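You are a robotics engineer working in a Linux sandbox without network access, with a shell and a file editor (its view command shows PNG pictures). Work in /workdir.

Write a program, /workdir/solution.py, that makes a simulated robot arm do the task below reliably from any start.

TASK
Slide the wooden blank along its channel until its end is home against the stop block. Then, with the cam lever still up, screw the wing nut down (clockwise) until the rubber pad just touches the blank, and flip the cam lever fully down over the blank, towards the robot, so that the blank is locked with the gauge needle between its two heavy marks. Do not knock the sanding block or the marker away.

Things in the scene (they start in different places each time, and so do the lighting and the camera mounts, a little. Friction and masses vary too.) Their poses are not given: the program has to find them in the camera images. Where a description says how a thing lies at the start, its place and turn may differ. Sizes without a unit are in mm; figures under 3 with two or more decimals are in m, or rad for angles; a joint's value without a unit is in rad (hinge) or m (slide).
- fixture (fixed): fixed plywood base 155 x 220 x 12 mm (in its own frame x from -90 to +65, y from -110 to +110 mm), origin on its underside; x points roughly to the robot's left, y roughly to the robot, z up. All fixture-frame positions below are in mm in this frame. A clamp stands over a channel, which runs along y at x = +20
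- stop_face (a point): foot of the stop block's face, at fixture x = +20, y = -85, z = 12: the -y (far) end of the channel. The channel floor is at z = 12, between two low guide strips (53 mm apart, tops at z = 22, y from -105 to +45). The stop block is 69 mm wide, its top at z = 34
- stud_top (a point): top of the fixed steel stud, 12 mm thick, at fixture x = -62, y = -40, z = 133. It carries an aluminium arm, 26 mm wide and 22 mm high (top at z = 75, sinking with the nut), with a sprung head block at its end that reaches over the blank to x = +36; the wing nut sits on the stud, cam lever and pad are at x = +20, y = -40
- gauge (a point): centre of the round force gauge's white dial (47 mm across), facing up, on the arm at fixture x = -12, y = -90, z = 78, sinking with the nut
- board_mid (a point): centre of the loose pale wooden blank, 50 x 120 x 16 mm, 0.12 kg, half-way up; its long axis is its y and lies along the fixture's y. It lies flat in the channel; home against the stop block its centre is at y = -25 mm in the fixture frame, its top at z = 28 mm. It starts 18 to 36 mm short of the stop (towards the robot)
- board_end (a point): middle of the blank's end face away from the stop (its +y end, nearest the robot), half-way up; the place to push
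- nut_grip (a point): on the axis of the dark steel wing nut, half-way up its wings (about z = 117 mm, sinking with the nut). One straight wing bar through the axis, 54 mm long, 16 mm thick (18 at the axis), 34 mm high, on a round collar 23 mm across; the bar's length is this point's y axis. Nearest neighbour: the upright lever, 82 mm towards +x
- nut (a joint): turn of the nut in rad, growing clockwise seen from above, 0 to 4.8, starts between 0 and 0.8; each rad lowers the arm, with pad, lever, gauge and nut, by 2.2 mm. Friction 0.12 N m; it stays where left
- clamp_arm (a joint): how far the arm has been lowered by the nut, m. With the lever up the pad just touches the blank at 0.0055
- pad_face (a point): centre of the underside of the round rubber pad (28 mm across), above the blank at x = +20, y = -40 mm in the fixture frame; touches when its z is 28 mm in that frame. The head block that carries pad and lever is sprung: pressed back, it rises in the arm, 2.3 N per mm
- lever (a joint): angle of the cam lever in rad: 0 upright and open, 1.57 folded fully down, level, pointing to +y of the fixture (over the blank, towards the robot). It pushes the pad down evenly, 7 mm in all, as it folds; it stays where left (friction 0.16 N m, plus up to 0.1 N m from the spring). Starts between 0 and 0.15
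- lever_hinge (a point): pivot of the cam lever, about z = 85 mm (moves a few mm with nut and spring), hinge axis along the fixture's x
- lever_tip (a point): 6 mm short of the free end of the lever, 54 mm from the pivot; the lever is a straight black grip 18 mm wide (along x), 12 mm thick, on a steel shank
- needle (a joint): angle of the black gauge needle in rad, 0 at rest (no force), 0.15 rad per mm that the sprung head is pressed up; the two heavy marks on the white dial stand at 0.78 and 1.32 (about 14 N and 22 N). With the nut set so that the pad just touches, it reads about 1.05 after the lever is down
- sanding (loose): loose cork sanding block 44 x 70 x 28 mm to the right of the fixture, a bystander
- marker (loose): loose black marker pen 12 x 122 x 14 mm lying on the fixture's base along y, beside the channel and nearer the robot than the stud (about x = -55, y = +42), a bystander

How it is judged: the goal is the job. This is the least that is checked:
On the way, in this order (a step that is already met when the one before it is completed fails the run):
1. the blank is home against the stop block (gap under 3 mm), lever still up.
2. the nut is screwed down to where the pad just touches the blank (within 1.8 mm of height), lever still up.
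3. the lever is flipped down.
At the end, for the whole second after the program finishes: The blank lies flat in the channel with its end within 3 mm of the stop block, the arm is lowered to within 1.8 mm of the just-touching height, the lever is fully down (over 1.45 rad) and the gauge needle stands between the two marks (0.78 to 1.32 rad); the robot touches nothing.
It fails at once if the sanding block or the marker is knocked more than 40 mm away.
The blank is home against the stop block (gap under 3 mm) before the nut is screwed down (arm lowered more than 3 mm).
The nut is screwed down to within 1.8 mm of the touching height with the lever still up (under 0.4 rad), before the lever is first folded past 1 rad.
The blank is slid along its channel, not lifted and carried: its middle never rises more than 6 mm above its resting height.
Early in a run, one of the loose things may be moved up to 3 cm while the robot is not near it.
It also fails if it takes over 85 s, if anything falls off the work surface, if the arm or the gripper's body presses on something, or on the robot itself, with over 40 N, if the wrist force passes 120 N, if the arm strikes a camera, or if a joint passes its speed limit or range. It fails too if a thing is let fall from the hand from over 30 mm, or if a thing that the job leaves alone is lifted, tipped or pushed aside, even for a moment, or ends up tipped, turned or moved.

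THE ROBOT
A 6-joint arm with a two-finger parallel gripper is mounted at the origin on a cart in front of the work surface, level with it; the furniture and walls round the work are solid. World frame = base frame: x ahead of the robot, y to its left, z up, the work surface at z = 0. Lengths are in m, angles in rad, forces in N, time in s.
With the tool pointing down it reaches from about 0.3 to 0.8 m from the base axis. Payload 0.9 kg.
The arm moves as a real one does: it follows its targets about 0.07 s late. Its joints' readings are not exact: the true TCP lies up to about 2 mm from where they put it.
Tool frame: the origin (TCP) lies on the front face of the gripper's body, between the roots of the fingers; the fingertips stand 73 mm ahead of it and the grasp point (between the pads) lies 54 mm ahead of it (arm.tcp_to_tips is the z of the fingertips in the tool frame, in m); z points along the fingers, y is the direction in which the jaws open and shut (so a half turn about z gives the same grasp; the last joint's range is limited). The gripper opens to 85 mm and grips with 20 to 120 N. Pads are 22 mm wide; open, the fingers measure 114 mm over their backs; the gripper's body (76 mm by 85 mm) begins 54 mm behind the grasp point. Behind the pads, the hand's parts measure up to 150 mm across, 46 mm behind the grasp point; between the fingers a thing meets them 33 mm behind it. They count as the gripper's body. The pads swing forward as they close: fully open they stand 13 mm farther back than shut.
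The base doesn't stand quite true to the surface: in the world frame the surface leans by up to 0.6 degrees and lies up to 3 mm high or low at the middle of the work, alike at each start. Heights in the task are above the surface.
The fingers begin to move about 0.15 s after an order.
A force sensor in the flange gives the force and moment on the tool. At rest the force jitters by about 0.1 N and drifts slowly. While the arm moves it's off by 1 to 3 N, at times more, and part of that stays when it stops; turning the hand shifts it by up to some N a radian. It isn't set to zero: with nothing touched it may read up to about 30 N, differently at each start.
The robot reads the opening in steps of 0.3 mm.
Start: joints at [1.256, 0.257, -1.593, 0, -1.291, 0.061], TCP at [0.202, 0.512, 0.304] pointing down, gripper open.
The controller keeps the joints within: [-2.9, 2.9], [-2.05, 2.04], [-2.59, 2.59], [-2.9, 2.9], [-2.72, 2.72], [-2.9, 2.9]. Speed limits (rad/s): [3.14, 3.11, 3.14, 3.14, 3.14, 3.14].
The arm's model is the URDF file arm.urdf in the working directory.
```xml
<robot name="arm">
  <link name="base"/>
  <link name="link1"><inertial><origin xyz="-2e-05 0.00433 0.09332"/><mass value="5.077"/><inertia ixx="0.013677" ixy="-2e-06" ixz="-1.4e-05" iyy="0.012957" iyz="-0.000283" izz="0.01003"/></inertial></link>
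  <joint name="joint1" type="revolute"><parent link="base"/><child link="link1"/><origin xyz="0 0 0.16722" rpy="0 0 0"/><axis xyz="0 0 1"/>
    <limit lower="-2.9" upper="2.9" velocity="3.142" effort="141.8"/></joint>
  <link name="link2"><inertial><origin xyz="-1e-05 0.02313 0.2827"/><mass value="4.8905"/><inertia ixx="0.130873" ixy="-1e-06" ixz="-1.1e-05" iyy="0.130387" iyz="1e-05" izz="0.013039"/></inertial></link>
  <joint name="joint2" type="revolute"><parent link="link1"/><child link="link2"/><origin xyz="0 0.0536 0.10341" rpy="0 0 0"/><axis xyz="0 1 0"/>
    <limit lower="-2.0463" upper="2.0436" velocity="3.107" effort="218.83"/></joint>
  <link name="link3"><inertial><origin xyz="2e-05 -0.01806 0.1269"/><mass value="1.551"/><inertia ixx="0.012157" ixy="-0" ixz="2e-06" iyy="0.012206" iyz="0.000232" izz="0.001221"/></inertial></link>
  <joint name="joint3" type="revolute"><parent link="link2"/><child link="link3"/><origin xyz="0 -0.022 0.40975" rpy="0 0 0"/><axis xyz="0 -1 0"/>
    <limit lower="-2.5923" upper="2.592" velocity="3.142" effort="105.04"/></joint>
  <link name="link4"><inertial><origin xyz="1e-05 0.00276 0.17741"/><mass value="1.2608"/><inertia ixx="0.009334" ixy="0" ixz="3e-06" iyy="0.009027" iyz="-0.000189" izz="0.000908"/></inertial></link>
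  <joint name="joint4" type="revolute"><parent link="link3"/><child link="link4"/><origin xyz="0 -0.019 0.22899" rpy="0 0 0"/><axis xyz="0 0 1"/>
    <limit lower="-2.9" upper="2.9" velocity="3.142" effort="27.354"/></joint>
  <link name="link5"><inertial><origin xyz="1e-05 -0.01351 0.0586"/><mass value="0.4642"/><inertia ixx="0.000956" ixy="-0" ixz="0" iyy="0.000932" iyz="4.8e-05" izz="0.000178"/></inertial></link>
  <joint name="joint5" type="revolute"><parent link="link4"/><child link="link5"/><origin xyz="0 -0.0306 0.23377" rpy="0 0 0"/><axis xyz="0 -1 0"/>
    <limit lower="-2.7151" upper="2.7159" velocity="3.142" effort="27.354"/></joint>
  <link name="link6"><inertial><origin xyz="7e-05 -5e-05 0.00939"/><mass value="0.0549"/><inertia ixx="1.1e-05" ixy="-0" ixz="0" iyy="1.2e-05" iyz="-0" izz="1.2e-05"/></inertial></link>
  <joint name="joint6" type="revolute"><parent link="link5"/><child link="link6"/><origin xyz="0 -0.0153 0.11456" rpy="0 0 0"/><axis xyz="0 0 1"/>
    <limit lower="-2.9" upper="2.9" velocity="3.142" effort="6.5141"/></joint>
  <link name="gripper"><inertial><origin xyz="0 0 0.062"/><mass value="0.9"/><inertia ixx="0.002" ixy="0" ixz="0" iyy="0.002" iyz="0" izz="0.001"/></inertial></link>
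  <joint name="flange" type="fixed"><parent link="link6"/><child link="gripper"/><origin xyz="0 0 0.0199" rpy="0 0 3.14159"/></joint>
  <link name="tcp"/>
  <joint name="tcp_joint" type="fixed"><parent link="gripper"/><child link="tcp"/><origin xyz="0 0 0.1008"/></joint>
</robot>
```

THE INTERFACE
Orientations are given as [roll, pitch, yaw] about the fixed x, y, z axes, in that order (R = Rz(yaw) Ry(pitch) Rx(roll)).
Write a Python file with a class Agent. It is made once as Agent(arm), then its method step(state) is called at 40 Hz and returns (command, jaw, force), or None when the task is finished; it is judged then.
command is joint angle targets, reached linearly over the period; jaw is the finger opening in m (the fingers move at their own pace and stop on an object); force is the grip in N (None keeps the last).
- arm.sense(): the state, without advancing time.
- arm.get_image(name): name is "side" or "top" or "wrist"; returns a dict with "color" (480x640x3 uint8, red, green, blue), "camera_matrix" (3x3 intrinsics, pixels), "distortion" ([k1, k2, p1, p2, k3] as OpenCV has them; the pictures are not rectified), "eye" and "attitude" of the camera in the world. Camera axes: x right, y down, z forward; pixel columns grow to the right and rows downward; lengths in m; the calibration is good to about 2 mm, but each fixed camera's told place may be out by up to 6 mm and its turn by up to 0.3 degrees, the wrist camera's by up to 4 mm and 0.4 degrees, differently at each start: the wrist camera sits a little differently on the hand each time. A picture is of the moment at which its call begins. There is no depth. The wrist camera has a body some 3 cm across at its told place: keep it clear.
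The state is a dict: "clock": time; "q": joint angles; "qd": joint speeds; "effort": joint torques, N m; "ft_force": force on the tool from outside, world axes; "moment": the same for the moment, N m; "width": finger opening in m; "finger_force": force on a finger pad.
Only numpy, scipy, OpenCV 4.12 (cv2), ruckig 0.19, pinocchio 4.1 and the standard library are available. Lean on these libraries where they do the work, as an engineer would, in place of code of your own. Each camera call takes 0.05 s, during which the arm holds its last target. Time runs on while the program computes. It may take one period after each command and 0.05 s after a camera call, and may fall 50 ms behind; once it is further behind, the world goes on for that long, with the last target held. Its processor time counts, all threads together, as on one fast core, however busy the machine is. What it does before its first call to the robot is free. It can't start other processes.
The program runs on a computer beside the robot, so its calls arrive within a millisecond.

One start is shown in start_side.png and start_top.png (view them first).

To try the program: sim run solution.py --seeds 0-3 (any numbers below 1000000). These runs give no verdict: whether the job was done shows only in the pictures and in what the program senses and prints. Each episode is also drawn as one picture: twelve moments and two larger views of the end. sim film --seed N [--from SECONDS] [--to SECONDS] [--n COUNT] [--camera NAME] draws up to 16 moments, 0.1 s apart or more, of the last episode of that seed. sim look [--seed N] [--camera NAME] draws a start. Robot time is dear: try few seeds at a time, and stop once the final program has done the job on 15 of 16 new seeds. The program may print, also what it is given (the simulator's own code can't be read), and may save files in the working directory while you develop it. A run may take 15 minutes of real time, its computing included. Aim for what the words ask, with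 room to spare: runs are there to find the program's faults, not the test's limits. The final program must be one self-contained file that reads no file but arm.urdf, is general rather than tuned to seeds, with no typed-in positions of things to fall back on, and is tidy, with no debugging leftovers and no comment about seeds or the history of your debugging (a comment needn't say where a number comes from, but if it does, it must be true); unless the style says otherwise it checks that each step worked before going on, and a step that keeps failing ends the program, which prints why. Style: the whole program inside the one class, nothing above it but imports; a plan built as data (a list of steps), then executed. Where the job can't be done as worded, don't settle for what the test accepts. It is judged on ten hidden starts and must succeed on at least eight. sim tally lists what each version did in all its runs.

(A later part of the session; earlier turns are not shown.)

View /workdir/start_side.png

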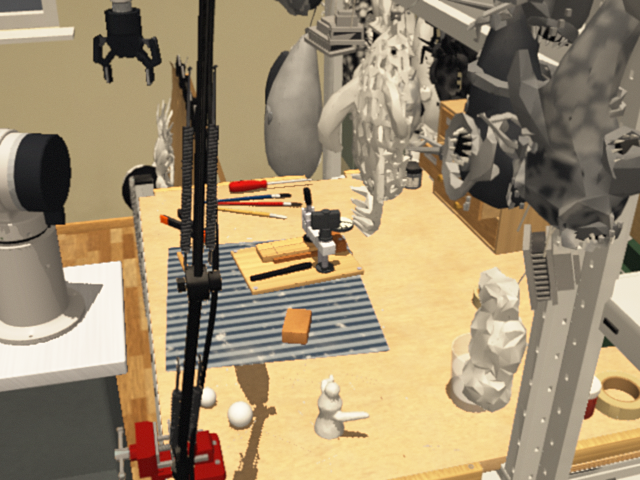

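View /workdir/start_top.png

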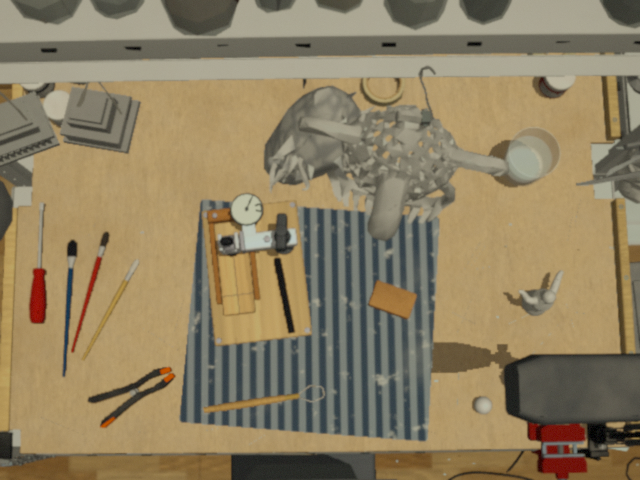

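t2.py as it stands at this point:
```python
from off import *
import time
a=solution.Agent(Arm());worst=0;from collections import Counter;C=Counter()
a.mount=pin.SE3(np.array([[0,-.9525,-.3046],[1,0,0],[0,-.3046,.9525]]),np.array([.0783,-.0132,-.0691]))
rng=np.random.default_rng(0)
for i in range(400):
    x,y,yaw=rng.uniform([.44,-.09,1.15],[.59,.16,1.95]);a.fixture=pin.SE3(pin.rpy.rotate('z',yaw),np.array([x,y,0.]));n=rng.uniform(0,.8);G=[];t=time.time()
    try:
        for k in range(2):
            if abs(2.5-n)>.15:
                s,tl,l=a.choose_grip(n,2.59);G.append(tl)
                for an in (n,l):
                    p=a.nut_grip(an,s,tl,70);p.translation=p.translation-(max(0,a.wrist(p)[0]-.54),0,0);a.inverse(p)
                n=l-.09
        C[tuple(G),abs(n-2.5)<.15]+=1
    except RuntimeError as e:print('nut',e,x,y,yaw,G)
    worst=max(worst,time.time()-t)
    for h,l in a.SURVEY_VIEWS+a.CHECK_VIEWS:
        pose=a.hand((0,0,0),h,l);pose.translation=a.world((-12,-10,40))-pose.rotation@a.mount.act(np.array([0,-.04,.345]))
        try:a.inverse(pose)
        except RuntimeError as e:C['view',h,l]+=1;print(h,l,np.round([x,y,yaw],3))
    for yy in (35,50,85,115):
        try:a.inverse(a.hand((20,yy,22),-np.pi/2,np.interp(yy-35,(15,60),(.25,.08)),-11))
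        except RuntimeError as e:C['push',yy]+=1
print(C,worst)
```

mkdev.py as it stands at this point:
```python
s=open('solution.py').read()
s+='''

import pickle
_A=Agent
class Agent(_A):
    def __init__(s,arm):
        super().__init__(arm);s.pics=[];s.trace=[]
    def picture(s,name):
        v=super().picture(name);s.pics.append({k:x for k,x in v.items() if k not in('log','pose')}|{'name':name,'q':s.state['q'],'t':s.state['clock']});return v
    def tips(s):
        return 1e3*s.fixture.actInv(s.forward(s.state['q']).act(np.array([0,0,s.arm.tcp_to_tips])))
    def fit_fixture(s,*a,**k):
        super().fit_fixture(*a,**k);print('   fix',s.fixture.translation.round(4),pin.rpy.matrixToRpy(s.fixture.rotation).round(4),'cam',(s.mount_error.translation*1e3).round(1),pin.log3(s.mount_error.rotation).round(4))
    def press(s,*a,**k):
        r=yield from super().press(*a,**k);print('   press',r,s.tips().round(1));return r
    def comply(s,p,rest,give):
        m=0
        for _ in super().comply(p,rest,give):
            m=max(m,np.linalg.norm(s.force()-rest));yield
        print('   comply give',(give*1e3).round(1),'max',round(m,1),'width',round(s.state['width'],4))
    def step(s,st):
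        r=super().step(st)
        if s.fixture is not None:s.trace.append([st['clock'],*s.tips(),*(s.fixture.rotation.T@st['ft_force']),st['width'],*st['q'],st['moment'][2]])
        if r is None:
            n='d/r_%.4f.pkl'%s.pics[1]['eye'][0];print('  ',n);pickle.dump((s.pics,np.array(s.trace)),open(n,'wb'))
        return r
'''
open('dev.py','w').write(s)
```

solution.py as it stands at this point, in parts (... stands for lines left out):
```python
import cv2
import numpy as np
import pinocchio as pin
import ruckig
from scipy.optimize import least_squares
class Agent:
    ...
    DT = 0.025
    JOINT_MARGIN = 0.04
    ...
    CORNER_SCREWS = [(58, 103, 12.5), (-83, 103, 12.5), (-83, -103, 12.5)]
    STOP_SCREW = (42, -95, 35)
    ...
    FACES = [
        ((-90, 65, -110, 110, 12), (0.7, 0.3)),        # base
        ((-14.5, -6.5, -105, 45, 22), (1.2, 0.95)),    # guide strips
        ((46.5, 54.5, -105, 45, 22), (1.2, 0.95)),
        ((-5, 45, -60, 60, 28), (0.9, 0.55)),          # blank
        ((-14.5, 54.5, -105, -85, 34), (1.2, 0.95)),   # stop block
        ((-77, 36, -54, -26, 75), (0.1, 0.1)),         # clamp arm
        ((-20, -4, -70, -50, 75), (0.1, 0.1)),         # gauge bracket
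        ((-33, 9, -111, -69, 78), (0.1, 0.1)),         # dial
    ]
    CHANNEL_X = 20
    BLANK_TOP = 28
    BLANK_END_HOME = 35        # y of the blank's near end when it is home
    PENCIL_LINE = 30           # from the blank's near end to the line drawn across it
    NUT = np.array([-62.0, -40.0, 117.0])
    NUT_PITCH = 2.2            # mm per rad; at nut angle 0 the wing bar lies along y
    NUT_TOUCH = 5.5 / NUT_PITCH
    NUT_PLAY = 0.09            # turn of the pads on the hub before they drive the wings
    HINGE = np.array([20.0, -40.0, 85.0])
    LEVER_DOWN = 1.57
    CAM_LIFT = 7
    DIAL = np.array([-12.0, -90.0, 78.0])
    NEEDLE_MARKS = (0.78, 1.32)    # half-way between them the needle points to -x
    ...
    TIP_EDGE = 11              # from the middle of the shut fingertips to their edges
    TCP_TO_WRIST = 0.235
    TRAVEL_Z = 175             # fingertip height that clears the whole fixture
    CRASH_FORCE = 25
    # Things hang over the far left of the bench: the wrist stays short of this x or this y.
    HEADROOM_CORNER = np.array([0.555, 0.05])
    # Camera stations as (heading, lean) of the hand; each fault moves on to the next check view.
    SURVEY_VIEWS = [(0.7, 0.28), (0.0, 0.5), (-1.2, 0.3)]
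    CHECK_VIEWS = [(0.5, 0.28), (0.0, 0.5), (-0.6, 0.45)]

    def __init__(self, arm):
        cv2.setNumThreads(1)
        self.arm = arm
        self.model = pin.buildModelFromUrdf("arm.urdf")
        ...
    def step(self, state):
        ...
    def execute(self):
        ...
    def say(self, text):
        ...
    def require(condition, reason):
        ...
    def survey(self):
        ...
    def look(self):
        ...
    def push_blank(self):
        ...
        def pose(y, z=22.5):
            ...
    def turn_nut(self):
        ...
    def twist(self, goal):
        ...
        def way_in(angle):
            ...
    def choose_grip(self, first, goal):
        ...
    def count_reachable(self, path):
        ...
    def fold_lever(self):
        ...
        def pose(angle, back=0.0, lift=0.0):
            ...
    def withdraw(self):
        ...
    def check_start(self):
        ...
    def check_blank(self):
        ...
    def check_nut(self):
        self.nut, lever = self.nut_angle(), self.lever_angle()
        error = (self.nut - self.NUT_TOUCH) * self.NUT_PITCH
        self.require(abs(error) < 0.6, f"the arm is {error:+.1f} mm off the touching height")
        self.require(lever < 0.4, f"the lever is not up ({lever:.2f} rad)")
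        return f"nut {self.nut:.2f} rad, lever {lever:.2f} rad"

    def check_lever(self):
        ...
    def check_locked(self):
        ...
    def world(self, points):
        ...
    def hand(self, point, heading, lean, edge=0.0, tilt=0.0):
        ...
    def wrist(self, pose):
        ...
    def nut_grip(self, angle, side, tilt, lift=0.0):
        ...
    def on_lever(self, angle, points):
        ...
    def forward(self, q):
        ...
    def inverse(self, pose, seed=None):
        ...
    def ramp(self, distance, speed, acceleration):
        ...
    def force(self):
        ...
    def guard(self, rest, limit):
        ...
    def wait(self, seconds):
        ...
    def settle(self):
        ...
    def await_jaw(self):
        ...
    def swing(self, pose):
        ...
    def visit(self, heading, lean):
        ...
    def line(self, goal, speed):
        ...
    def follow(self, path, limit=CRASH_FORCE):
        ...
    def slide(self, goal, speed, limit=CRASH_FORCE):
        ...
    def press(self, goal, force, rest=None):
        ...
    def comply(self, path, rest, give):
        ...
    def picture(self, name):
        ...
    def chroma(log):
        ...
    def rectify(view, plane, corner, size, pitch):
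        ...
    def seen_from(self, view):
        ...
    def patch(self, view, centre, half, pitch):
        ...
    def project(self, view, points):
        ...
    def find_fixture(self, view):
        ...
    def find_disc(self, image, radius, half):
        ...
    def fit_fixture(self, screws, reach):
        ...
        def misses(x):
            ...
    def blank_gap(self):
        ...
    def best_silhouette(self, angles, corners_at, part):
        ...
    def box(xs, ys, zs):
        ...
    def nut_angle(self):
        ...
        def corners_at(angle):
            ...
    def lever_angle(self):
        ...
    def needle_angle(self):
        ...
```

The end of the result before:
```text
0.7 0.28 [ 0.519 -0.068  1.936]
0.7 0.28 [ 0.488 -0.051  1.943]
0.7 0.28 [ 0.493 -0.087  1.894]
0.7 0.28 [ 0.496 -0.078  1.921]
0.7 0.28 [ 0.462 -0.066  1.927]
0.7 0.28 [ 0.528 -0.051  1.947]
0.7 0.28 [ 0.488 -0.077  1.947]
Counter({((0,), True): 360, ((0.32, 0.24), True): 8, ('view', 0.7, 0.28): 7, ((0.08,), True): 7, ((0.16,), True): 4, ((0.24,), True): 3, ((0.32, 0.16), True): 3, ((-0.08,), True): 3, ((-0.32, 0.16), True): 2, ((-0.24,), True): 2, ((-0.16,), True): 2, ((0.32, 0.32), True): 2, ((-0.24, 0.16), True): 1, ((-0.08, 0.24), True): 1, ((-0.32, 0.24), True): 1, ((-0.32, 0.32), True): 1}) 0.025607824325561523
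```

```bash
cd /workdir; sed -i 's/\[(0.7, 0.28), (0.0/[(0.55, 0.28), (0.0/' solution.py; python3 t2.py | tail -3 | cut -c1-150; python3 mkdev.py; for s in 197 27 117 20; do sim run dev.py --seeds $s; done
```

```text
Counter({((0,), True): 360, ((0.32, 0.24), True): 8, ((0.08,), True): 7, ((0.16,), True): 4, ((0.24,), True): 3, ((0.32, 0.16), True): 3, ((-0.08,), T
seed 197: ran (41.06 s, 2.51 s of it while the program computed)
  peaks (forces smoothed over 0.04 s; joint_speed as a share of its limit): {'wrist_N': 14.32, 'joint_speed': 0.61}
  printed:
       fix [ 5.626e-01  1.317e-01 -5.000e-04] [ 2.7000e-03 -5.0000e-04  1.6146e+00] cam [ 0.2  1.7 -2.3] [-0.0001  0.0011  0.0001]
       fix [ 5.628e-01  1.316e-01 -3.000e-04] [ 0.0028 -0.      1.6142] cam [ 0.3  1.7 -2.5] [-0.0003  0.0014  0.0002]
    [  6.8 s] locate the fixture: done, gap 34.5 mm, nut 0.43 rad, lever 0.14 rad
       press True [19.9 46.4 19.7]
    [ 16.7 s] slide the blank home: done, gap 0.8 mm
       comply give [-0.  -0.   0.2] max 14.0 width 0.0172
       comply give [-0.6 -0.   1.9] max 11.9 width 0.0172
    [ 29.8 s] screw the nut down: done, nut 2.65 rad, lever 0.16 rad
       press True [20.  -2.8 96.5]
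    [ 39.2 s] fold the lever: done, lever 1.54 rad
    [ 39.6 s] inspect the clamp: done, gap 0.5 mm, needle 1.05 rad
       d/r_0.2947.pkl
seed 197 drawn, picture: /workdir/pics/film_14_197.png
1 run
seed 27: ran (38.63 s, 2.41 s of it while the program computed)
  peaks (forces smoothed over 0.04 s; joint_speed as a share of its limit): {'wrist_N': 15.01, 'joint_speed': 0.61}
  printed:
       fix [ 5.562e-01  9.880e-02 -2.000e-04] [ 2.4000e-03 -2.0000e-04  1.4717e+00] cam [-3.5  1.1 -1.9] [-0.0001 -0.002  -0.0005]
       fix [ 5.561e-01  9.890e-02 -1.000e-04] [2.7000e-03 7.0000e-04 1.4725e+00] cam [-3.5  1.1 -2. ] [-0.0004 -0.002  -0.0002]
    [  6.6 s] locate the fixture: done, gap 32.8 mm, nut 0.55 rad, lever 0.14 rad
       press True [20.  46.  19.7]
    [ 16.6 s] slide the blank home: done, gap 0.8 mm
       comply give [-0.  -0.   0.4] max 20.6 width 0.0172
       comply give [-0.1 -1.   0. ] max 11.7 width 0.0172
    [ 27.1 s] screw the nut down: done, nut 2.62 rad, lever 0.14 rad
       press True [20.2 -3.1 96.1]
    [ 36.7 s] fold the lever: done, lever 1.54 rad
    [ 37.2 s] inspect the clamp: done, gap 0.8 mm, needle 1.07 rad
       d/r_0.3185.pkl
seed 27 drawn, picture: /workdir/pics/film_15_27.png
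1 run
seed 117: ran (37.83 s, 2.16 s of it while the program computed)
  peaks (forces smoothed over 0.04 s; joint_speed as a share of its limit): {'wrist_N': 15.09, 'joint_speed': 0.61}
  printed:
       fix [ 0.5434 -0.026  -0.0007] [ 2.5000e-03 -3.0000e-04  1.4904e+00] cam [-1.5  2.4 -3.4] [-0.0008 -0.0008  0.0001]
       fix [ 5.432e-01 -2.580e-02 -3.000e-04] [3.4000e-03 6.0000e-04 1.4918e+00] cam [-1.6  2.5 -3.8] [-0.001  -0.0005  0.0001]
    [  6.8 s] locate the fixture: done, gap 24.0 mm, nut 0.73 rad, lever 0.04 rad
       press True [20.  46.  19.7]
    [ 16.5 s] slide the blank home: done, gap 0.8 mm
       comply give [-0.2 -0.2  0.4] max 21.1 width 0.0172
       comply give [-0.9 -3.3 -0.1] max 17.1 width 0.0172
    [ 26.6 s] screw the nut down: done, nut 2.59 rad, lever 0.06 rad
       press True [20.  -2.9 96. ]
    [ 36.0 s] fold the lever: done, lever 1.56 rad
    [ 36.5 s] inspect the clamp: done, gap 0.8 mm, needle 1.05 rad
       d/r_0.3375.pkl
seed 117 drawn, picture: /workdir/pics/film_16_117.png
1 run
seed 20: ran (37.37 s, 1.77 s of it while the program computed)
  peaks (forces smoothed over 0.04 s; joint_speed as a share of its limit): {'wrist_N': 15.95, 'joint_speed': 0.61}
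  printed:
       fix [0.4679 0.1073 0.0009] [0.0047 0.     1.5901] cam [-1.1 -0.2 -0. ] [0.0019 0.0012 0.0004]
       fix [0.4679 0.1074 0.0011] [5.100e-03 7.000e-04 1.591e+00] cam [-1.1 -0.2 -0.1] [0.0018 0.0014 0.0007]
    [  6.1 s] locate the fixture: done, gap 19.5 mm, nut 0.40 rad, lever 0.10 rad
       press True [19.9 45.8 19.6]
    [ 15.6 s] slide the blank home: done, gap 0.5 mm
       comply give [-0.  -0.3  0.3] max 22.8 width 0.0172
       comply give [ 0.1 -0.8 -0.2] max 13.3 width 0.0172
    [ 25.9 s] screw the nut down: done, nut 2.59 rad, lever 0.12 rad
       press True [19.9 -3.5 95.5]
    [ 35.6 s] fold the lever: done, lever 1.56 rad
    [ 36.0 s] inspect the clamp: done, gap 0.5 mm, needle 1.02 rad
       d/r_0.3365.pkl
seed 20 drawn, picture: /workdir/pics/film_17_20.png
1 run
```

```bash
cd /workdir; cp dev.py dev2.py; cat >> dev2.py <<'E'
    HEADROOM_CORNER=np.array([.555,.005])
    def choose_grip(s,*a):
        r=super().choose_grip(*a);print('   grip',a,r);return r
E
sim run dev2.py --seeds 158
cp dev.py dev3.py; cat >> dev3.py <<'E'
    done=()
    def guard(s,rest,limit):
        t=s.tips()
        for k,c in (('push',limit==12 and t[2]<25 and t[1]<60),('nut',limit==60 and s.nut>1.1 and abs(s.state['qd'][5])>.7 and t[2]<105),('lever',abs(t[0]-20)<2 and -30<t[1]<-20 and 110<t[2]<135)):
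            if c and k not in s.done:s.done+=(k,);raise RuntimeError('injected '+k)
        super().guard(rest,limit)
E
sim run dev3.py --seeds 46
```

```text
seed 158: ran (48.09 s, 2.62 s of it while the program computed)
  peaks (forces smoothed over 0.04 s; joint_speed as a share of its limit): {'wrist_N': 14.84, 'joint_speed': 0.61}
  printed:
       fix [0.5664 0.1184 0.0007] [ 5.0000e-04 -1.0000e-04  1.6343e+00] cam [-3.1 -0.9 -0.6] [ 0.0019 -0.0024 -0.0005]
       fix [5.661e-01 1.184e-01 5.000e-04] [1.8000e-03 8.0000e-04 1.6337e+00] cam [-3.2 -0.8 -1.4] [ 0.0023 -0.0023 -0.0001]
    [  7.0 s] locate the fixture: done, gap 36.5 mm, nut 0.10 rad, lever 0.02 rad
       press True [19.9 46.  19.7]
    [ 17.1 s] slide the blank home: done, gap 0.5 mm
       grip (0.10000000000000242, np.float64(2.59)) (-1.5707963267948966, -0.32, np.float64(0.958620689655174))
       comply give [-0.1 -0.   0.1] max 14.1 width 0.0172
       comply give [-0.2  0.  -0. ] max 13.1 width 0.0172
       grip (np.float64(0.868620689655174), np.float64(2.59)) (-1.5707963267948966, 0.32, np.float64(2.59))
       comply give [-0.  -0.   0.1] max 18.1 width 0.0172
       comply give [-0.4 -0.   1.7] max 13.3 width 0.0172
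    [ 36.5 s] screw the nut down: done, nut 2.68 rad, lever 0.04 rad
       press True [20.1 -3.  95.6]
    [ 46.2 s] fold the lever: done, lever 1.56 rad
    [ 46.6 s] inspect the clamp: done, gap 0.5 mm, needle 1.07 rad
       d/r_0.3083.pkl
seed 158 drawn, picture: /workdir/pics/film_18_158.png
1 run
seed 46: ran (62.14 s, 2.92 s of it while the program computed)
  peaks (forces smoothed over 0.04 s; joint_speed as a share of its limit): {'wrist_N': 16.8, 'joint_speed': 0.61}
  printed:
       fix [ 5.357e-01 -4.030e-02  5.000e-04] [ 3.0000e-04 -4.0000e-04  1.6532e+00] cam [-0.   2.9  0.3] [-0.0027  0.0007  0.0003]
       fix [ 5.355e-01 -4.020e-02 -1.000e-04] [2.0000e-03 1.1000e-03 1.6532e+00] cam [-0.1  3.1 -0.2] [-0.0019  0.0011  0.0006]
    [  7.8 s] locate the fixture: done, gap 20.0 mm, nut 0.22 rad, lever 0.14 rad
    [ 12.0 s] slide the blank home: try 1 failed, injected push
       press True [20.  45.7 19.6]
    [ 25.8 s] slide the blank home: done, gap 0.5 mm
       comply give [ 0. -0.  0.] max 9.9 width 0.0172
    [ 31.9 s] screw the nut down: try 1 failed, injected nut
       comply give [-0.   0.   0.5] max 18.6 width 0.0172
       comply give [-0.   0.  -0.1] max 11.4 width 0.0172
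    [ 45.5 s] screw the nut down: done, nut 2.62 rad, lever 0.14 rad
    [ 49.6 s] fold the lever: try 1 failed, injected lever
       press True [20.1 -2.9 95.7]
    [ 60.3 s] fold the lever: done, lever 1.52 rad
    [ 60.8 s] inspect the clamp: done, gap 0.5 mm, needle 1.05 rad
       d/r_0.2996.pkl
seed 46 drawn, picture: /workdir/pics/film_19_46.png
1 run
```

```bash
cd /workdir; sed -i 's/abs(error) < 0.6/abs(error) < 0.8/' solution.py; awk 'length>100' solution.py; sed -n 1,135p solution.py; sim run solution.py --seeds 1000-1007
```

```text
import cv2
import numpy as np
import pinocchio as pin
import ruckig
from scipy.optimize import least_squares


class Agent:
    """Slides the blank home, sets the wing nut and folds the cam lever.

    Places on the fixture are in mm in its own frame, world poses in m, angles in rad.
    Whatever takes robot time is a generator that yields once per control period.
    """

    DT = 0.025
    JOINT_MARGIN = 0.04

    # The fixture.
    CORNER_SCREWS = [(58, 103, 12.5), (-83, 103, 12.5), (-83, -103, 12.5)]
    STOP_SCREW = (42, -95, 35)
    # Top faces, lowest first: (x0, x1, y0, y1, z) and their colour as chroma() gives it.
    FACES = [
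        ((-90, 65, -110, 110, 12), (0.7, 0.3)),        # base
        ((-14.5, -6.5, -105, 45, 22), (1.2, 0.95)),    # guide strips
        ((46.5, 54.5, -105, 45, 22), (1.2, 0.95)),
        ((-5, 45, -60, 60, 28), (0.9, 0.55)),          # blank
        ((-14.5, 54.5, -105, -85, 34), (1.2, 0.95)),   # stop block
        ((-77, 36, -54, -26, 75), (0.1, 0.1)),         # clamp arm
        ((-20, -4, -70, -50, 75), (0.1, 0.1)),         # gauge bracket
        ((-33, 9, -111, -69, 78), (0.1, 0.1)),         # dial
    ]
    CHANNEL_X = 20
    BLANK_TOP = 28
    BLANK_END_HOME = 35        # y of the blank's near end when it is home
    PENCIL_LINE = 30           # from the blank's near end to the line drawn across it
    NUT = np.array([-62.0, -40.0, 117.0])
    NUT_PITCH = 2.2            # mm per rad; at nut angle 0 the wing bar lies along y
    NUT_TOUCH = 5.5 / NUT_PITCH
    NUT_PLAY = 0.09            # turn of the pads on the hub before they drive the wings
    HINGE = np.array([20.0, -40.0, 85.0])
    LEVER_DOWN = 1.57
    CAM_LIFT = 7
    DIAL = np.array([-12.0, -90.0, 78.0])
    NEEDLE_MARKS = (0.78, 1.32)    # half-way between them the needle points to -x

    # The hand.
    TIP_EDGE = 11              # from the middle of the shut fingertips to their edges
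    TCP_TO_WRIST = 0.235
    TRAVEL_Z = 175             # fingertip height that clears the whole fixture
    CRASH_FORCE = 25
    # Things hang over the far left of the bench: the wrist stays short of this x or this y.
    HEADROOM_CORNER = np.array([0.555, 0.05])
    # Camera stations as (heading, lean) of the hand; each fault moves on to the next check view.
    SURVEY_VIEWS = [(0.55, 0.28), (0.0, 0.5), (-1.2, 0.3)]
    CHECK_VIEWS = [(0.5, 0.28), (0.0, 0.5), (-0.6, 0.45)]

    def __init__(self, arm):
        cv2.setNumThreads(1)
        self.arm = arm
        self.model = pin.buildModelFromUrdf("arm.urdf")
        self.data = self.model.createData()
        self.tcp = self.model.getFrameId("tcp")
        self.state = self.q = None
        self.jaw = 0.085
        self.fixture = None                     # fixture frame in the world
        self.mount = None                       # wrist camera on the hand, as told
        self.mount_error = pin.SE3.Identity()   # from the told wrist camera to the true one
        self.views = []                         # wrist pictures of the scene as it now is
        self.faults = 0
        self.nut = 0.4                          # best estimate; begins mid start range
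        # Each step: name, action, check, tries. Both raise RuntimeError with the reason.
        self.plan = [
            ("locate the fixture", self.survey, self.check_start, 2),
            ("slide the blank home", self.push_blank, self.check_blank, 3),
            ("screw the nut down", self.turn_nut, self.check_nut, 3),
            ("fold the lever", self.fold_lever, self.check_lever, 2),
            ("inspect the clamp", self.look, self.check_locked, 2),
        ]
        self.job = self.execute()

    # ------------------------------------------------------------------ executive

    def step(self, state):
        self.state = state
        if self.q is None:
            self.q = np.array(state["q"])
        try:
            next(self.job)
        except StopIteration:
            return None
        return self.q, self.jaw, 30.0

    def execute(self):
        for name, action, check, tries in self.plan:
            for attempt in range(1, tries + 1):
                try:
                    yield from action()
                    self.say(f"{name}: done, {check()}")
                    break
                except RuntimeError as fault:
                    reason = fault
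                    self.faults += 1
                    self.say(f"{name}: try {attempt} failed, {reason}")
                    yield from self.withdraw()
            else:
                self.say(f"giving up, could not {name}: {reason}")
                return

    def say(self, text):
        print(f"[{self.state['clock']:5.1f} s] {text}")

    @staticmethod
    def require(condition, reason):
        if not condition:
            raise RuntimeError(reason)

    # ------------------------------------------------------------------ actions

    def survey(self):
        """Find the fixture from above, then fix its pose with the wrist camera."""
        wrist = self.picture("wrist")
        self.mount = self.forward(self.state["q"]).actInv(wrist["pose"])
        self.fixture = self.find_fixture(self.picture("top"))
        self.views = []
        for heading, lean in self.SURVEY_VIEWS:
            yield from self.visit(heading, lean)
            self.views.append(self.picture("wrist"))
        self.fit_fixture(self.CORNER_SCREWS, reach=24)
        self.fit_fixture(self.CORNER_SCREWS + [self.STOP_SCREW], reach=5)

    def look(self):
        """Take a fresh wrist picture of the whole fixture."""
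        self.jaw = 0.085
        yield from self.visit(*self.CHECK_VIEWS[self.faults % len(self.CHECK_VIEWS)])
        self.views = [self.picture("wrist")]
seed 1000: ran (37.0 s, 2.17 s of it while the program computed)
  peaks (forces smoothed over 0.04 s; joint_speed as a share of its limit): {'wrist_N': 15.16, 'joint_speed': 0.61}
  printed:
    [  6.3 s] locate the fixture: done, gap 22.0 mm, nut 0.76 rad, lever 0.04 rad
    [ 15.9 s] slide the blank home: done, gap 0.2 mm
    [ 25.6 s] screw the nut down: done, nut 2.68 rad, lever 0.04 rad
    [ 35.2 s] fold the lever: done, lever 1.52 rad
    [ 35.6 s] inspect the clamp: done, gap 0.2 mm, needle 1.02 rad
seed 1001: ran (41.28 s, 3.15 s of it while the program computed)
  peaks (forces smoothed over 0.04 s; joint_speed as a share of its limit): {'wrist_N': 15.23, 'joint_speed': 0.61}
  printed:
    [  7.7 s] locate the fixture: done, gap 22.2 mm, nut 0.25 rad, lever 0.16 rad
    [ 17.4 s] slide the blank home: done, gap 0.5 mm
    [ 30.2 s] screw the nut down: done, nut 2.62 rad, lever 0.16 rad
    [ 39.5 s] fold the lever: done, lever 1.56 rad
    [ 39.9 s] inspect the clamp: done, gap 0.5 mm, needle 1.03 rad
seed 1002: ran (39.38 s, 3.08 s of it while the program computed)
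  peaks (forces smoothed over 0.04 s; joint_speed as a share of its limit): {'wrist_N': 14.29, 'joint_speed': 0.61}
  printed:
    [  7.5 s] locate the fixture: done, gap 28.5 mm, nut 0.25 rad, lever 0.10 rad
    [ 17.3 s] slide the blank home: done, gap 0.5 mm
    [ 27.9 s] screw the nut down: done, nut 2.56 rad, lever 0.14 rad
    [ 37.6 s] fold the lever: done, lever 1.54 rad
    [ 38.0 s] inspect the clamp: done, gap 0.5 mm, needle 1.00 rad
seed 1003: ran (38.03 s, 2.62 s of it while the program computed)
  peaks (forces smoothed over 0.04 s; joint_speed as a share of its limit): {'wrist_N': 15.18, 'joint_speed': 0.61}
  printed:
    [  7.0 s] locate the fixture: done, gap 31.5 mm, nut 0.76 rad, lever 0.12 rad
    [ 17.0 s] slide the blank home: done, gap 0.5 mm
    [ 26.9 s] screw the nut down: done, nut 2.62 rad, lever 0.12 rad
    [ 36.2 s] fold the lever: done, lever 1.54 rad
    [ 36.7 s] inspect the clamp: done, gap 0.5 mm, needle 1.02 rad
seed 1004: ran (39.83 s, 3.58 s of it while the program computed)
  peaks (forces smoothed over 0.04 s; joint_speed as a share of its limit): {'wrist_N': 14.97, 'joint_speed': 0.61}
  printed:
    [  8.1 s] locate the fixture: done, gap 33.5 mm, nut 0.61 rad, lever 0.10 rad
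    [ 18.4 s] slide the blank home: done, gap 0.5 mm
    [ 28.4 s] screw the nut down: done, nut 2.59 rad, lever 0.08 rad
    [ 38.0 s] fold the lever: done, lever 1.56 rad
    [ 38.5 s] inspect the clamp: done, gap 0.5 mm, needle 1.02 rad
seed 1005: ran (38.67 s, 2.69 s of it while the program computed)
  peaks (forces smoothed over 0.04 s; joint_speed as a share of its limit): {'wrist_N': 15.31, 'joint_speed': 0.61}
  printed:
    [  6.8 s] locate the fixture: done, gap 36.2 mm, nut 0.40 rad, lever 0.02 rad
    [ 17.0 s] slide the blank home: done, gap 0.5 mm
    [ 27.3 s] screw the nut down: done, nut 2.59 rad, lever 0.02 rad
    [ 36.9 s] fold the lever: done, lever 1.54 rad
    [ 37.3 s] inspect the clamp: done, gap 0.5 mm, needle 1.05 rad
seed 1006: ran (39.05 s, 3.27 s of it while the program computed)
  peaks (forces smoothed over 0.04 s; joint_speed as a share of its limit): {'wrist_N': 15.56, 'joint_speed': 0.61}
  printed:
    [  7.6 s] locate the fixture: done, gap 24.8 mm, nut 0.16 rad, lever 0.12 rad
    [ 17.1 s] slide the blank home: done, gap 0.8 mm
    [ 27.8 s] screw the nut down: done, nut 2.59 rad, lever 0.14 rad
    [ 37.2 s] fold the lever: done, lever 1.56 rad
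    [ 37.6 s] inspect the clamp: done, gap 0.5 mm, needle 1.03 rad
seed 1007: ran (38.55 s, 2.75 s of it while the program computed)
  peaks (forces smoothed over 0.04 s; joint_speed as a share of its limit): {'wrist_N': 15.27, 'joint_speed': 0.61}
  printed:
    [  7.0 s] locate the fixture: done, gap 34.8 mm, nut 0.52 rad, lever 0.10 rad
    [ 16.9 s] slide the blank home: done, gap 0.5 mm
    [ 27.1 s] screw the nut down: done, nut 2.65 rad, lever 0.12 rad
    [ 36.8 s] fold the lever: done, lever 1.54 rad
    [ 37.2 s] inspect the clamp: done, gap 0.5 mm, needle 1.05 rad
seed 1000 drawn, picture: /workdir/pics/film_27_1000.png
seed 1001 drawn, picture: /workdir/pics/film_27_1001.png
seed 1002 drawn, picture: /workdir/pics/film_27_1002.png
seed 1003 drawn, picture: /workdir/pics/film_27_1003.png
seed 1004 drawn, picture: /workdir/pics/film_27_1004.png
seed 1005 drawn, picture: /workdir/pics/film_27_1005.png
seed 1006 drawn, picture: /workdir/pics/film_27_1006.png
seed 1007 drawn, picture: /workdir/pics/film_27_1007.png
8 run
```

```bash
cd /workdir; sim run solution.py --seeds 1008-1015 | grep -v -e drawn -e printed; sim tally solution.py; python3 -c "
import cv2,numpy as np,glob
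I=[cv2.imread(glob.glob(f'pics/film_*_{s}.png')[0])[675:,:600] for s in range(1000,1016)]
I=[i[:380,90:550] for i in I]
cv2.imwrite('m.png',np.vstack([np.hstack(I[k:k+4]) for k in (0,4,8,12)]))"
```

View /workdir/m.png

```text
seed 1008: ran (41.81 s, 2.61 s of it while the program computed)
  peaks (forces smoothed over 0.04 s; joint_speed as a share of its limit): {'wrist_N': 16.44, 'joint_speed': 0.61}
    [  7.2 s] locate the fixture: done, gap 33.8 mm, nut 0.61 rad, lever 0.12 rad
    [ 17.5 s] slide the blank home: done, gap 0.2 mm
    [ 30.6 s] screw the nut down: done, nut 2.68 rad, lever 0.12 rad
    [ 40.0 s] fold the lever: done, lever 1.54 rad
    [ 40.5 s] inspect the clamp: done, gap 0.5 mm, needle 1.05 rad
seed 1009: ran (41.8 s, 3.7 s of it while the program computed)
  peaks (forces smoothed over 0.04 s; joint_speed as a share of its limit): {'wrist_N': 15.74, 'joint_speed': 0.61}
    [  8.0 s] locate the fixture: done, gap 29.5 mm, nut 0.07 rad, lever 0.06 rad
    [ 17.9 s] slide the blank home: done, gap 0.8 mm
    [ 30.6 s] screw the nut down: done, nut 2.56 rad, lever 0.08 rad
    [ 40.0 s] fold the lever: done, lever 1.56 rad
    [ 40.5 s] inspect the clamp: done, gap 0.8 mm, needle 0.98 rad
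seed 1010: ran (39.45 s, 3.67 s of it while the program computed)
  peaks (forces smoothed over 0.04 s; joint_speed as a share of its limit): {'wrist_N': 14.64, 'joint_speed': 0.61}
    [  8.3 s] locate the fixture: done, gap 32.0 mm, nut 0.76 rad, lever 0.16 rad
    [ 18.4 s] slide the blank home: done, gap 0.8 mm
    [ 28.4 s] screw the nut down: done, nut 2.59 rad, lever 0.14 rad
    [ 37.6 s] fold the lever: done, lever 1.56 rad
    [ 38.1 s] inspect the clamp: done, gap 0.8 mm, needle 1.05 rad
seed 1011: ran (39.33 s, 3.4 s of it while the program computed)
  peaks (forces smoothed over 0.04 s; joint_speed as a share of its limit): {'wrist_N': 15.1, 'joint_speed': 0.61}
    [  7.5 s] locate the fixture: done, gap 26.0 mm, nut 0.07 rad, lever 0.12 rad
    [ 17.3 s] slide the blank home: done, gap 0.2 mm
    [ 28.0 s] screw the nut down: done, nut 2.65 rad, lever 0.12 rad
    [ 37.5 s] fold the lever: done, lever 1.54 rad
    [ 38.0 s] inspect the clamp: done, gap 0.2 mm, needle 1.00 rad
seed 1012: ran (38.54 s, 1.99 s of it while the program computed)
  peaks (forces smoothed over 0.04 s; joint_speed as a share of its limit): {'wrist_N': 14.04, 'joint_speed': 0.61}
    [  6.7 s] locate the fixture: done, gap 30.8 mm, nut 0.55 rad, lever 0.10 rad
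    [ 16.7 s] slide the blank home: done, gap 0.2 mm
    [ 27.4 s] screw the nut down: done, nut 2.68 rad, lever 0.10 rad
    [ 36.7 s] fold the lever: done, lever 1.54 rad
    [ 37.2 s] inspect the clamp: done, gap 0.2 mm, needle 1.05 rad
seed 1013: ran (39.03 s, 3.17 s of it while the program computed)
  peaks (forces smoothed over 0.04 s; joint_speed as a share of its limit): {'wrist_N': 15.07, 'joint_speed': 0.61}
    [  7.8 s] locate the fixture: done, gap 22.8 mm, nut 0.67 rad, lever 0.10 rad
    [ 17.4 s] slide the blank home: done, gap 0.5 mm
    [ 27.5 s] screw the nut down: done, nut 2.56 rad, lever 0.12 rad
    [ 37.2 s] fold the lever: done, lever 1.54 rad
    [ 37.6 s] inspect the clamp: done, gap 0.5 mm, needle 1.03 rad
seed 1014: ran (38.19 s, 2.74 s of it while the program computed)
  peaks (forces smoothed over 0.04 s; joint_speed as a share of its limit): {'wrist_N': 14.38, 'joint_speed': 0.61}
    [  7.3 s] locate the fixture: done, gap 22.8 mm, nut 0.79 rad, lever 0.06 rad
    [ 17.1 s] slide the blank home: done, gap 0.5 mm
    [ 27.1 s] screw the nut down: done, nut 2.62 rad, lever 0.06 rad
    [ 36.4 s] fold the lever: done, lever 1.56 rad
    [ 36.8 s] inspect the clamp: done, gap 0.5 mm, needle 1.05 rad
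seed 1015: ran (37.78 s, 2.7 s of it while the program computed)
  peaks (forces smoothed over 0.04 s; joint_speed as a share of its limit): {'wrist_N': 14.94, 'joint_speed': 0.61}
    [  6.9 s] locate the fixture: done, gap 21.0 mm, nut 0.49 rad, lever 0.04 rad
    [ 16.3 s] slide the blank home: done, gap 0.5 mm
    [ 26.4 s] screw the nut down: done, nut 2.56 rad, lever 0.06 rad
    [ 35.9 s] fold the lever: done, lever 1.56 rad
    [ 36.4 s] inspect the clamp: done, gap 0.8 mm, needle 1.05 rad
8 run
versions 1-1: 2 runs
version 2, p1.py: 1 runs, on seeds 2; peak wrist force 1 N, highest fall 0 mm, largest shift of a thing to be left alone 0 mm
version 3, p1.py: 1 runs, on seeds 2; peak wrist force 40 N, highest fall 0 mm, largest shift of a thing to be left alone 0 mm
version 4, p1.py: 1 runs, on seeds 2; peak wrist force 1 N, highest fall 0 mm, largest shift of a thing to be left alone 0 mm
version 5, p2.py: 1 runs, on seeds 2; peak wrist force 1 N, highest fall 0 mm, largest shift of a thing to be left alone 0 mm
version 6, dev.py: 1 runs, on seeds 2; peak wrist force 15 N, highest fall 0 mm, largest shift of a thing to be left alone 0 mm
version 7, dev.py: 3 runs, on seeds 6-8; peak wrist force 15 N, highest fall 0 mm, largest shift of a thing to be left alone 0 mm
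version 8, dev2.py: 2 runs, on seeds 6,13; peak wrist force 14 N, highest fall 0 mm, largest shift of a thing to be left alone 0 mm
version 9, p3.py: 1 runs, on seeds 6; peak wrist force 1 N, highest fall 0 mm, largest shift of a thing to be left alone 0 mm
version 10, dev.py: 4 runs, on seeds 20,27,117,197; peak wrist force 16 N, highest fall 0 mm, largest shift of a thing to be left alone 0 mm
version 11, dev2.py: 1 runs, on seeds 158; peak wrist force 15 N, highest fall 0 mm, largest shift of a thing to be left alone 0 mm
version 12, dev3.py: 1 runs, on seeds 46; peak wrist force 17 N, highest fall 0 mm, largest shift of a thing to be left alone 0 mm
version 13, solution.py as it stands: 16 runs, on seeds 1000-1015; peak wrist force 16 N, highest fall 0 mm, largest shift of a thing to be left alone 0 mm
```

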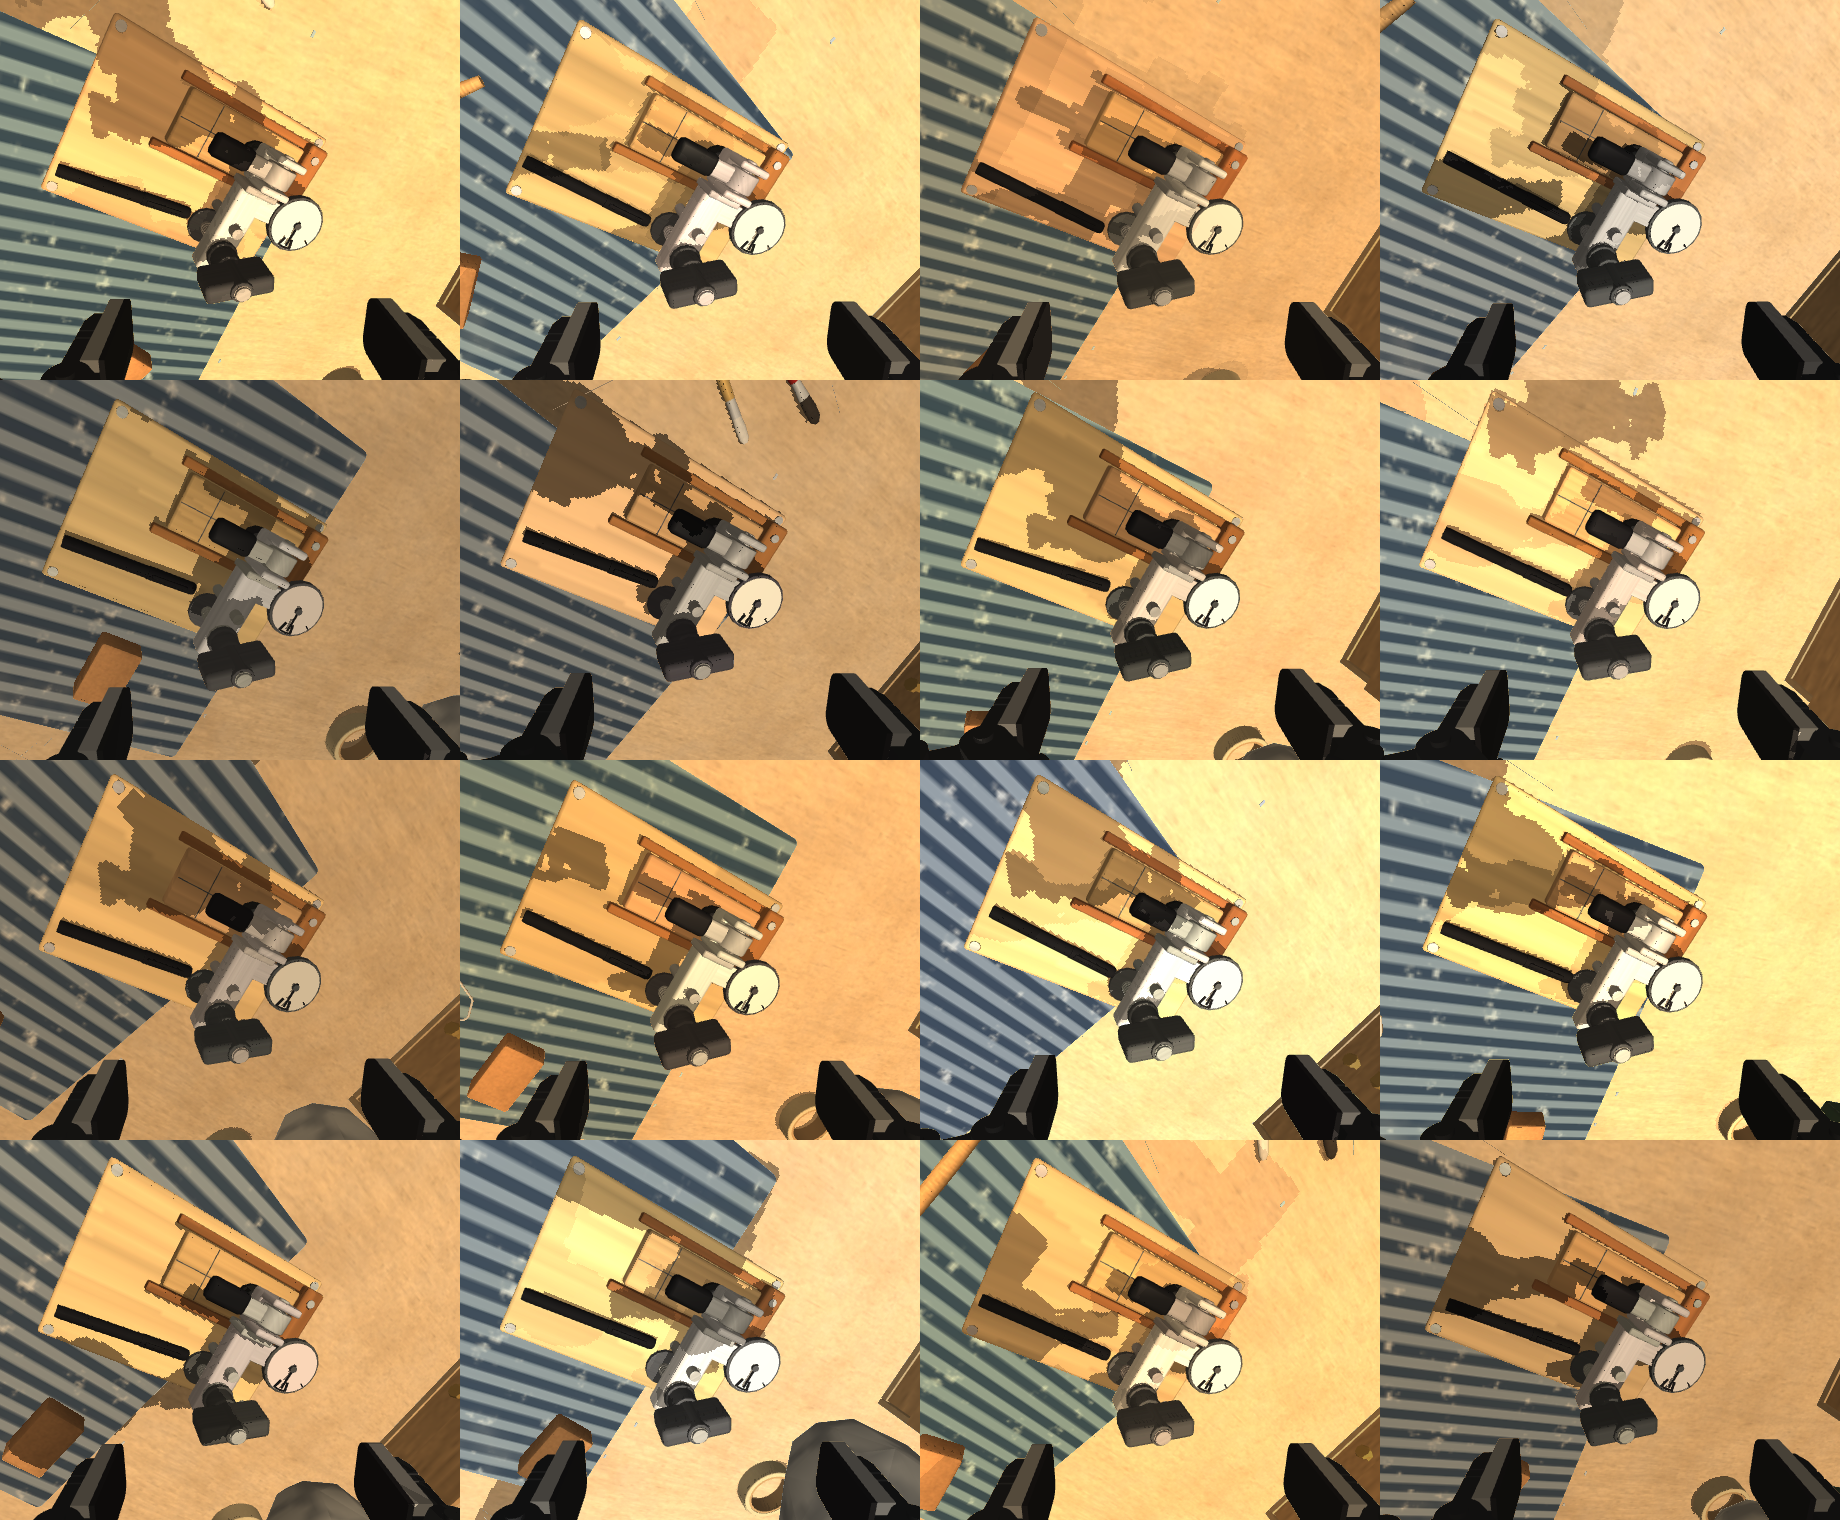

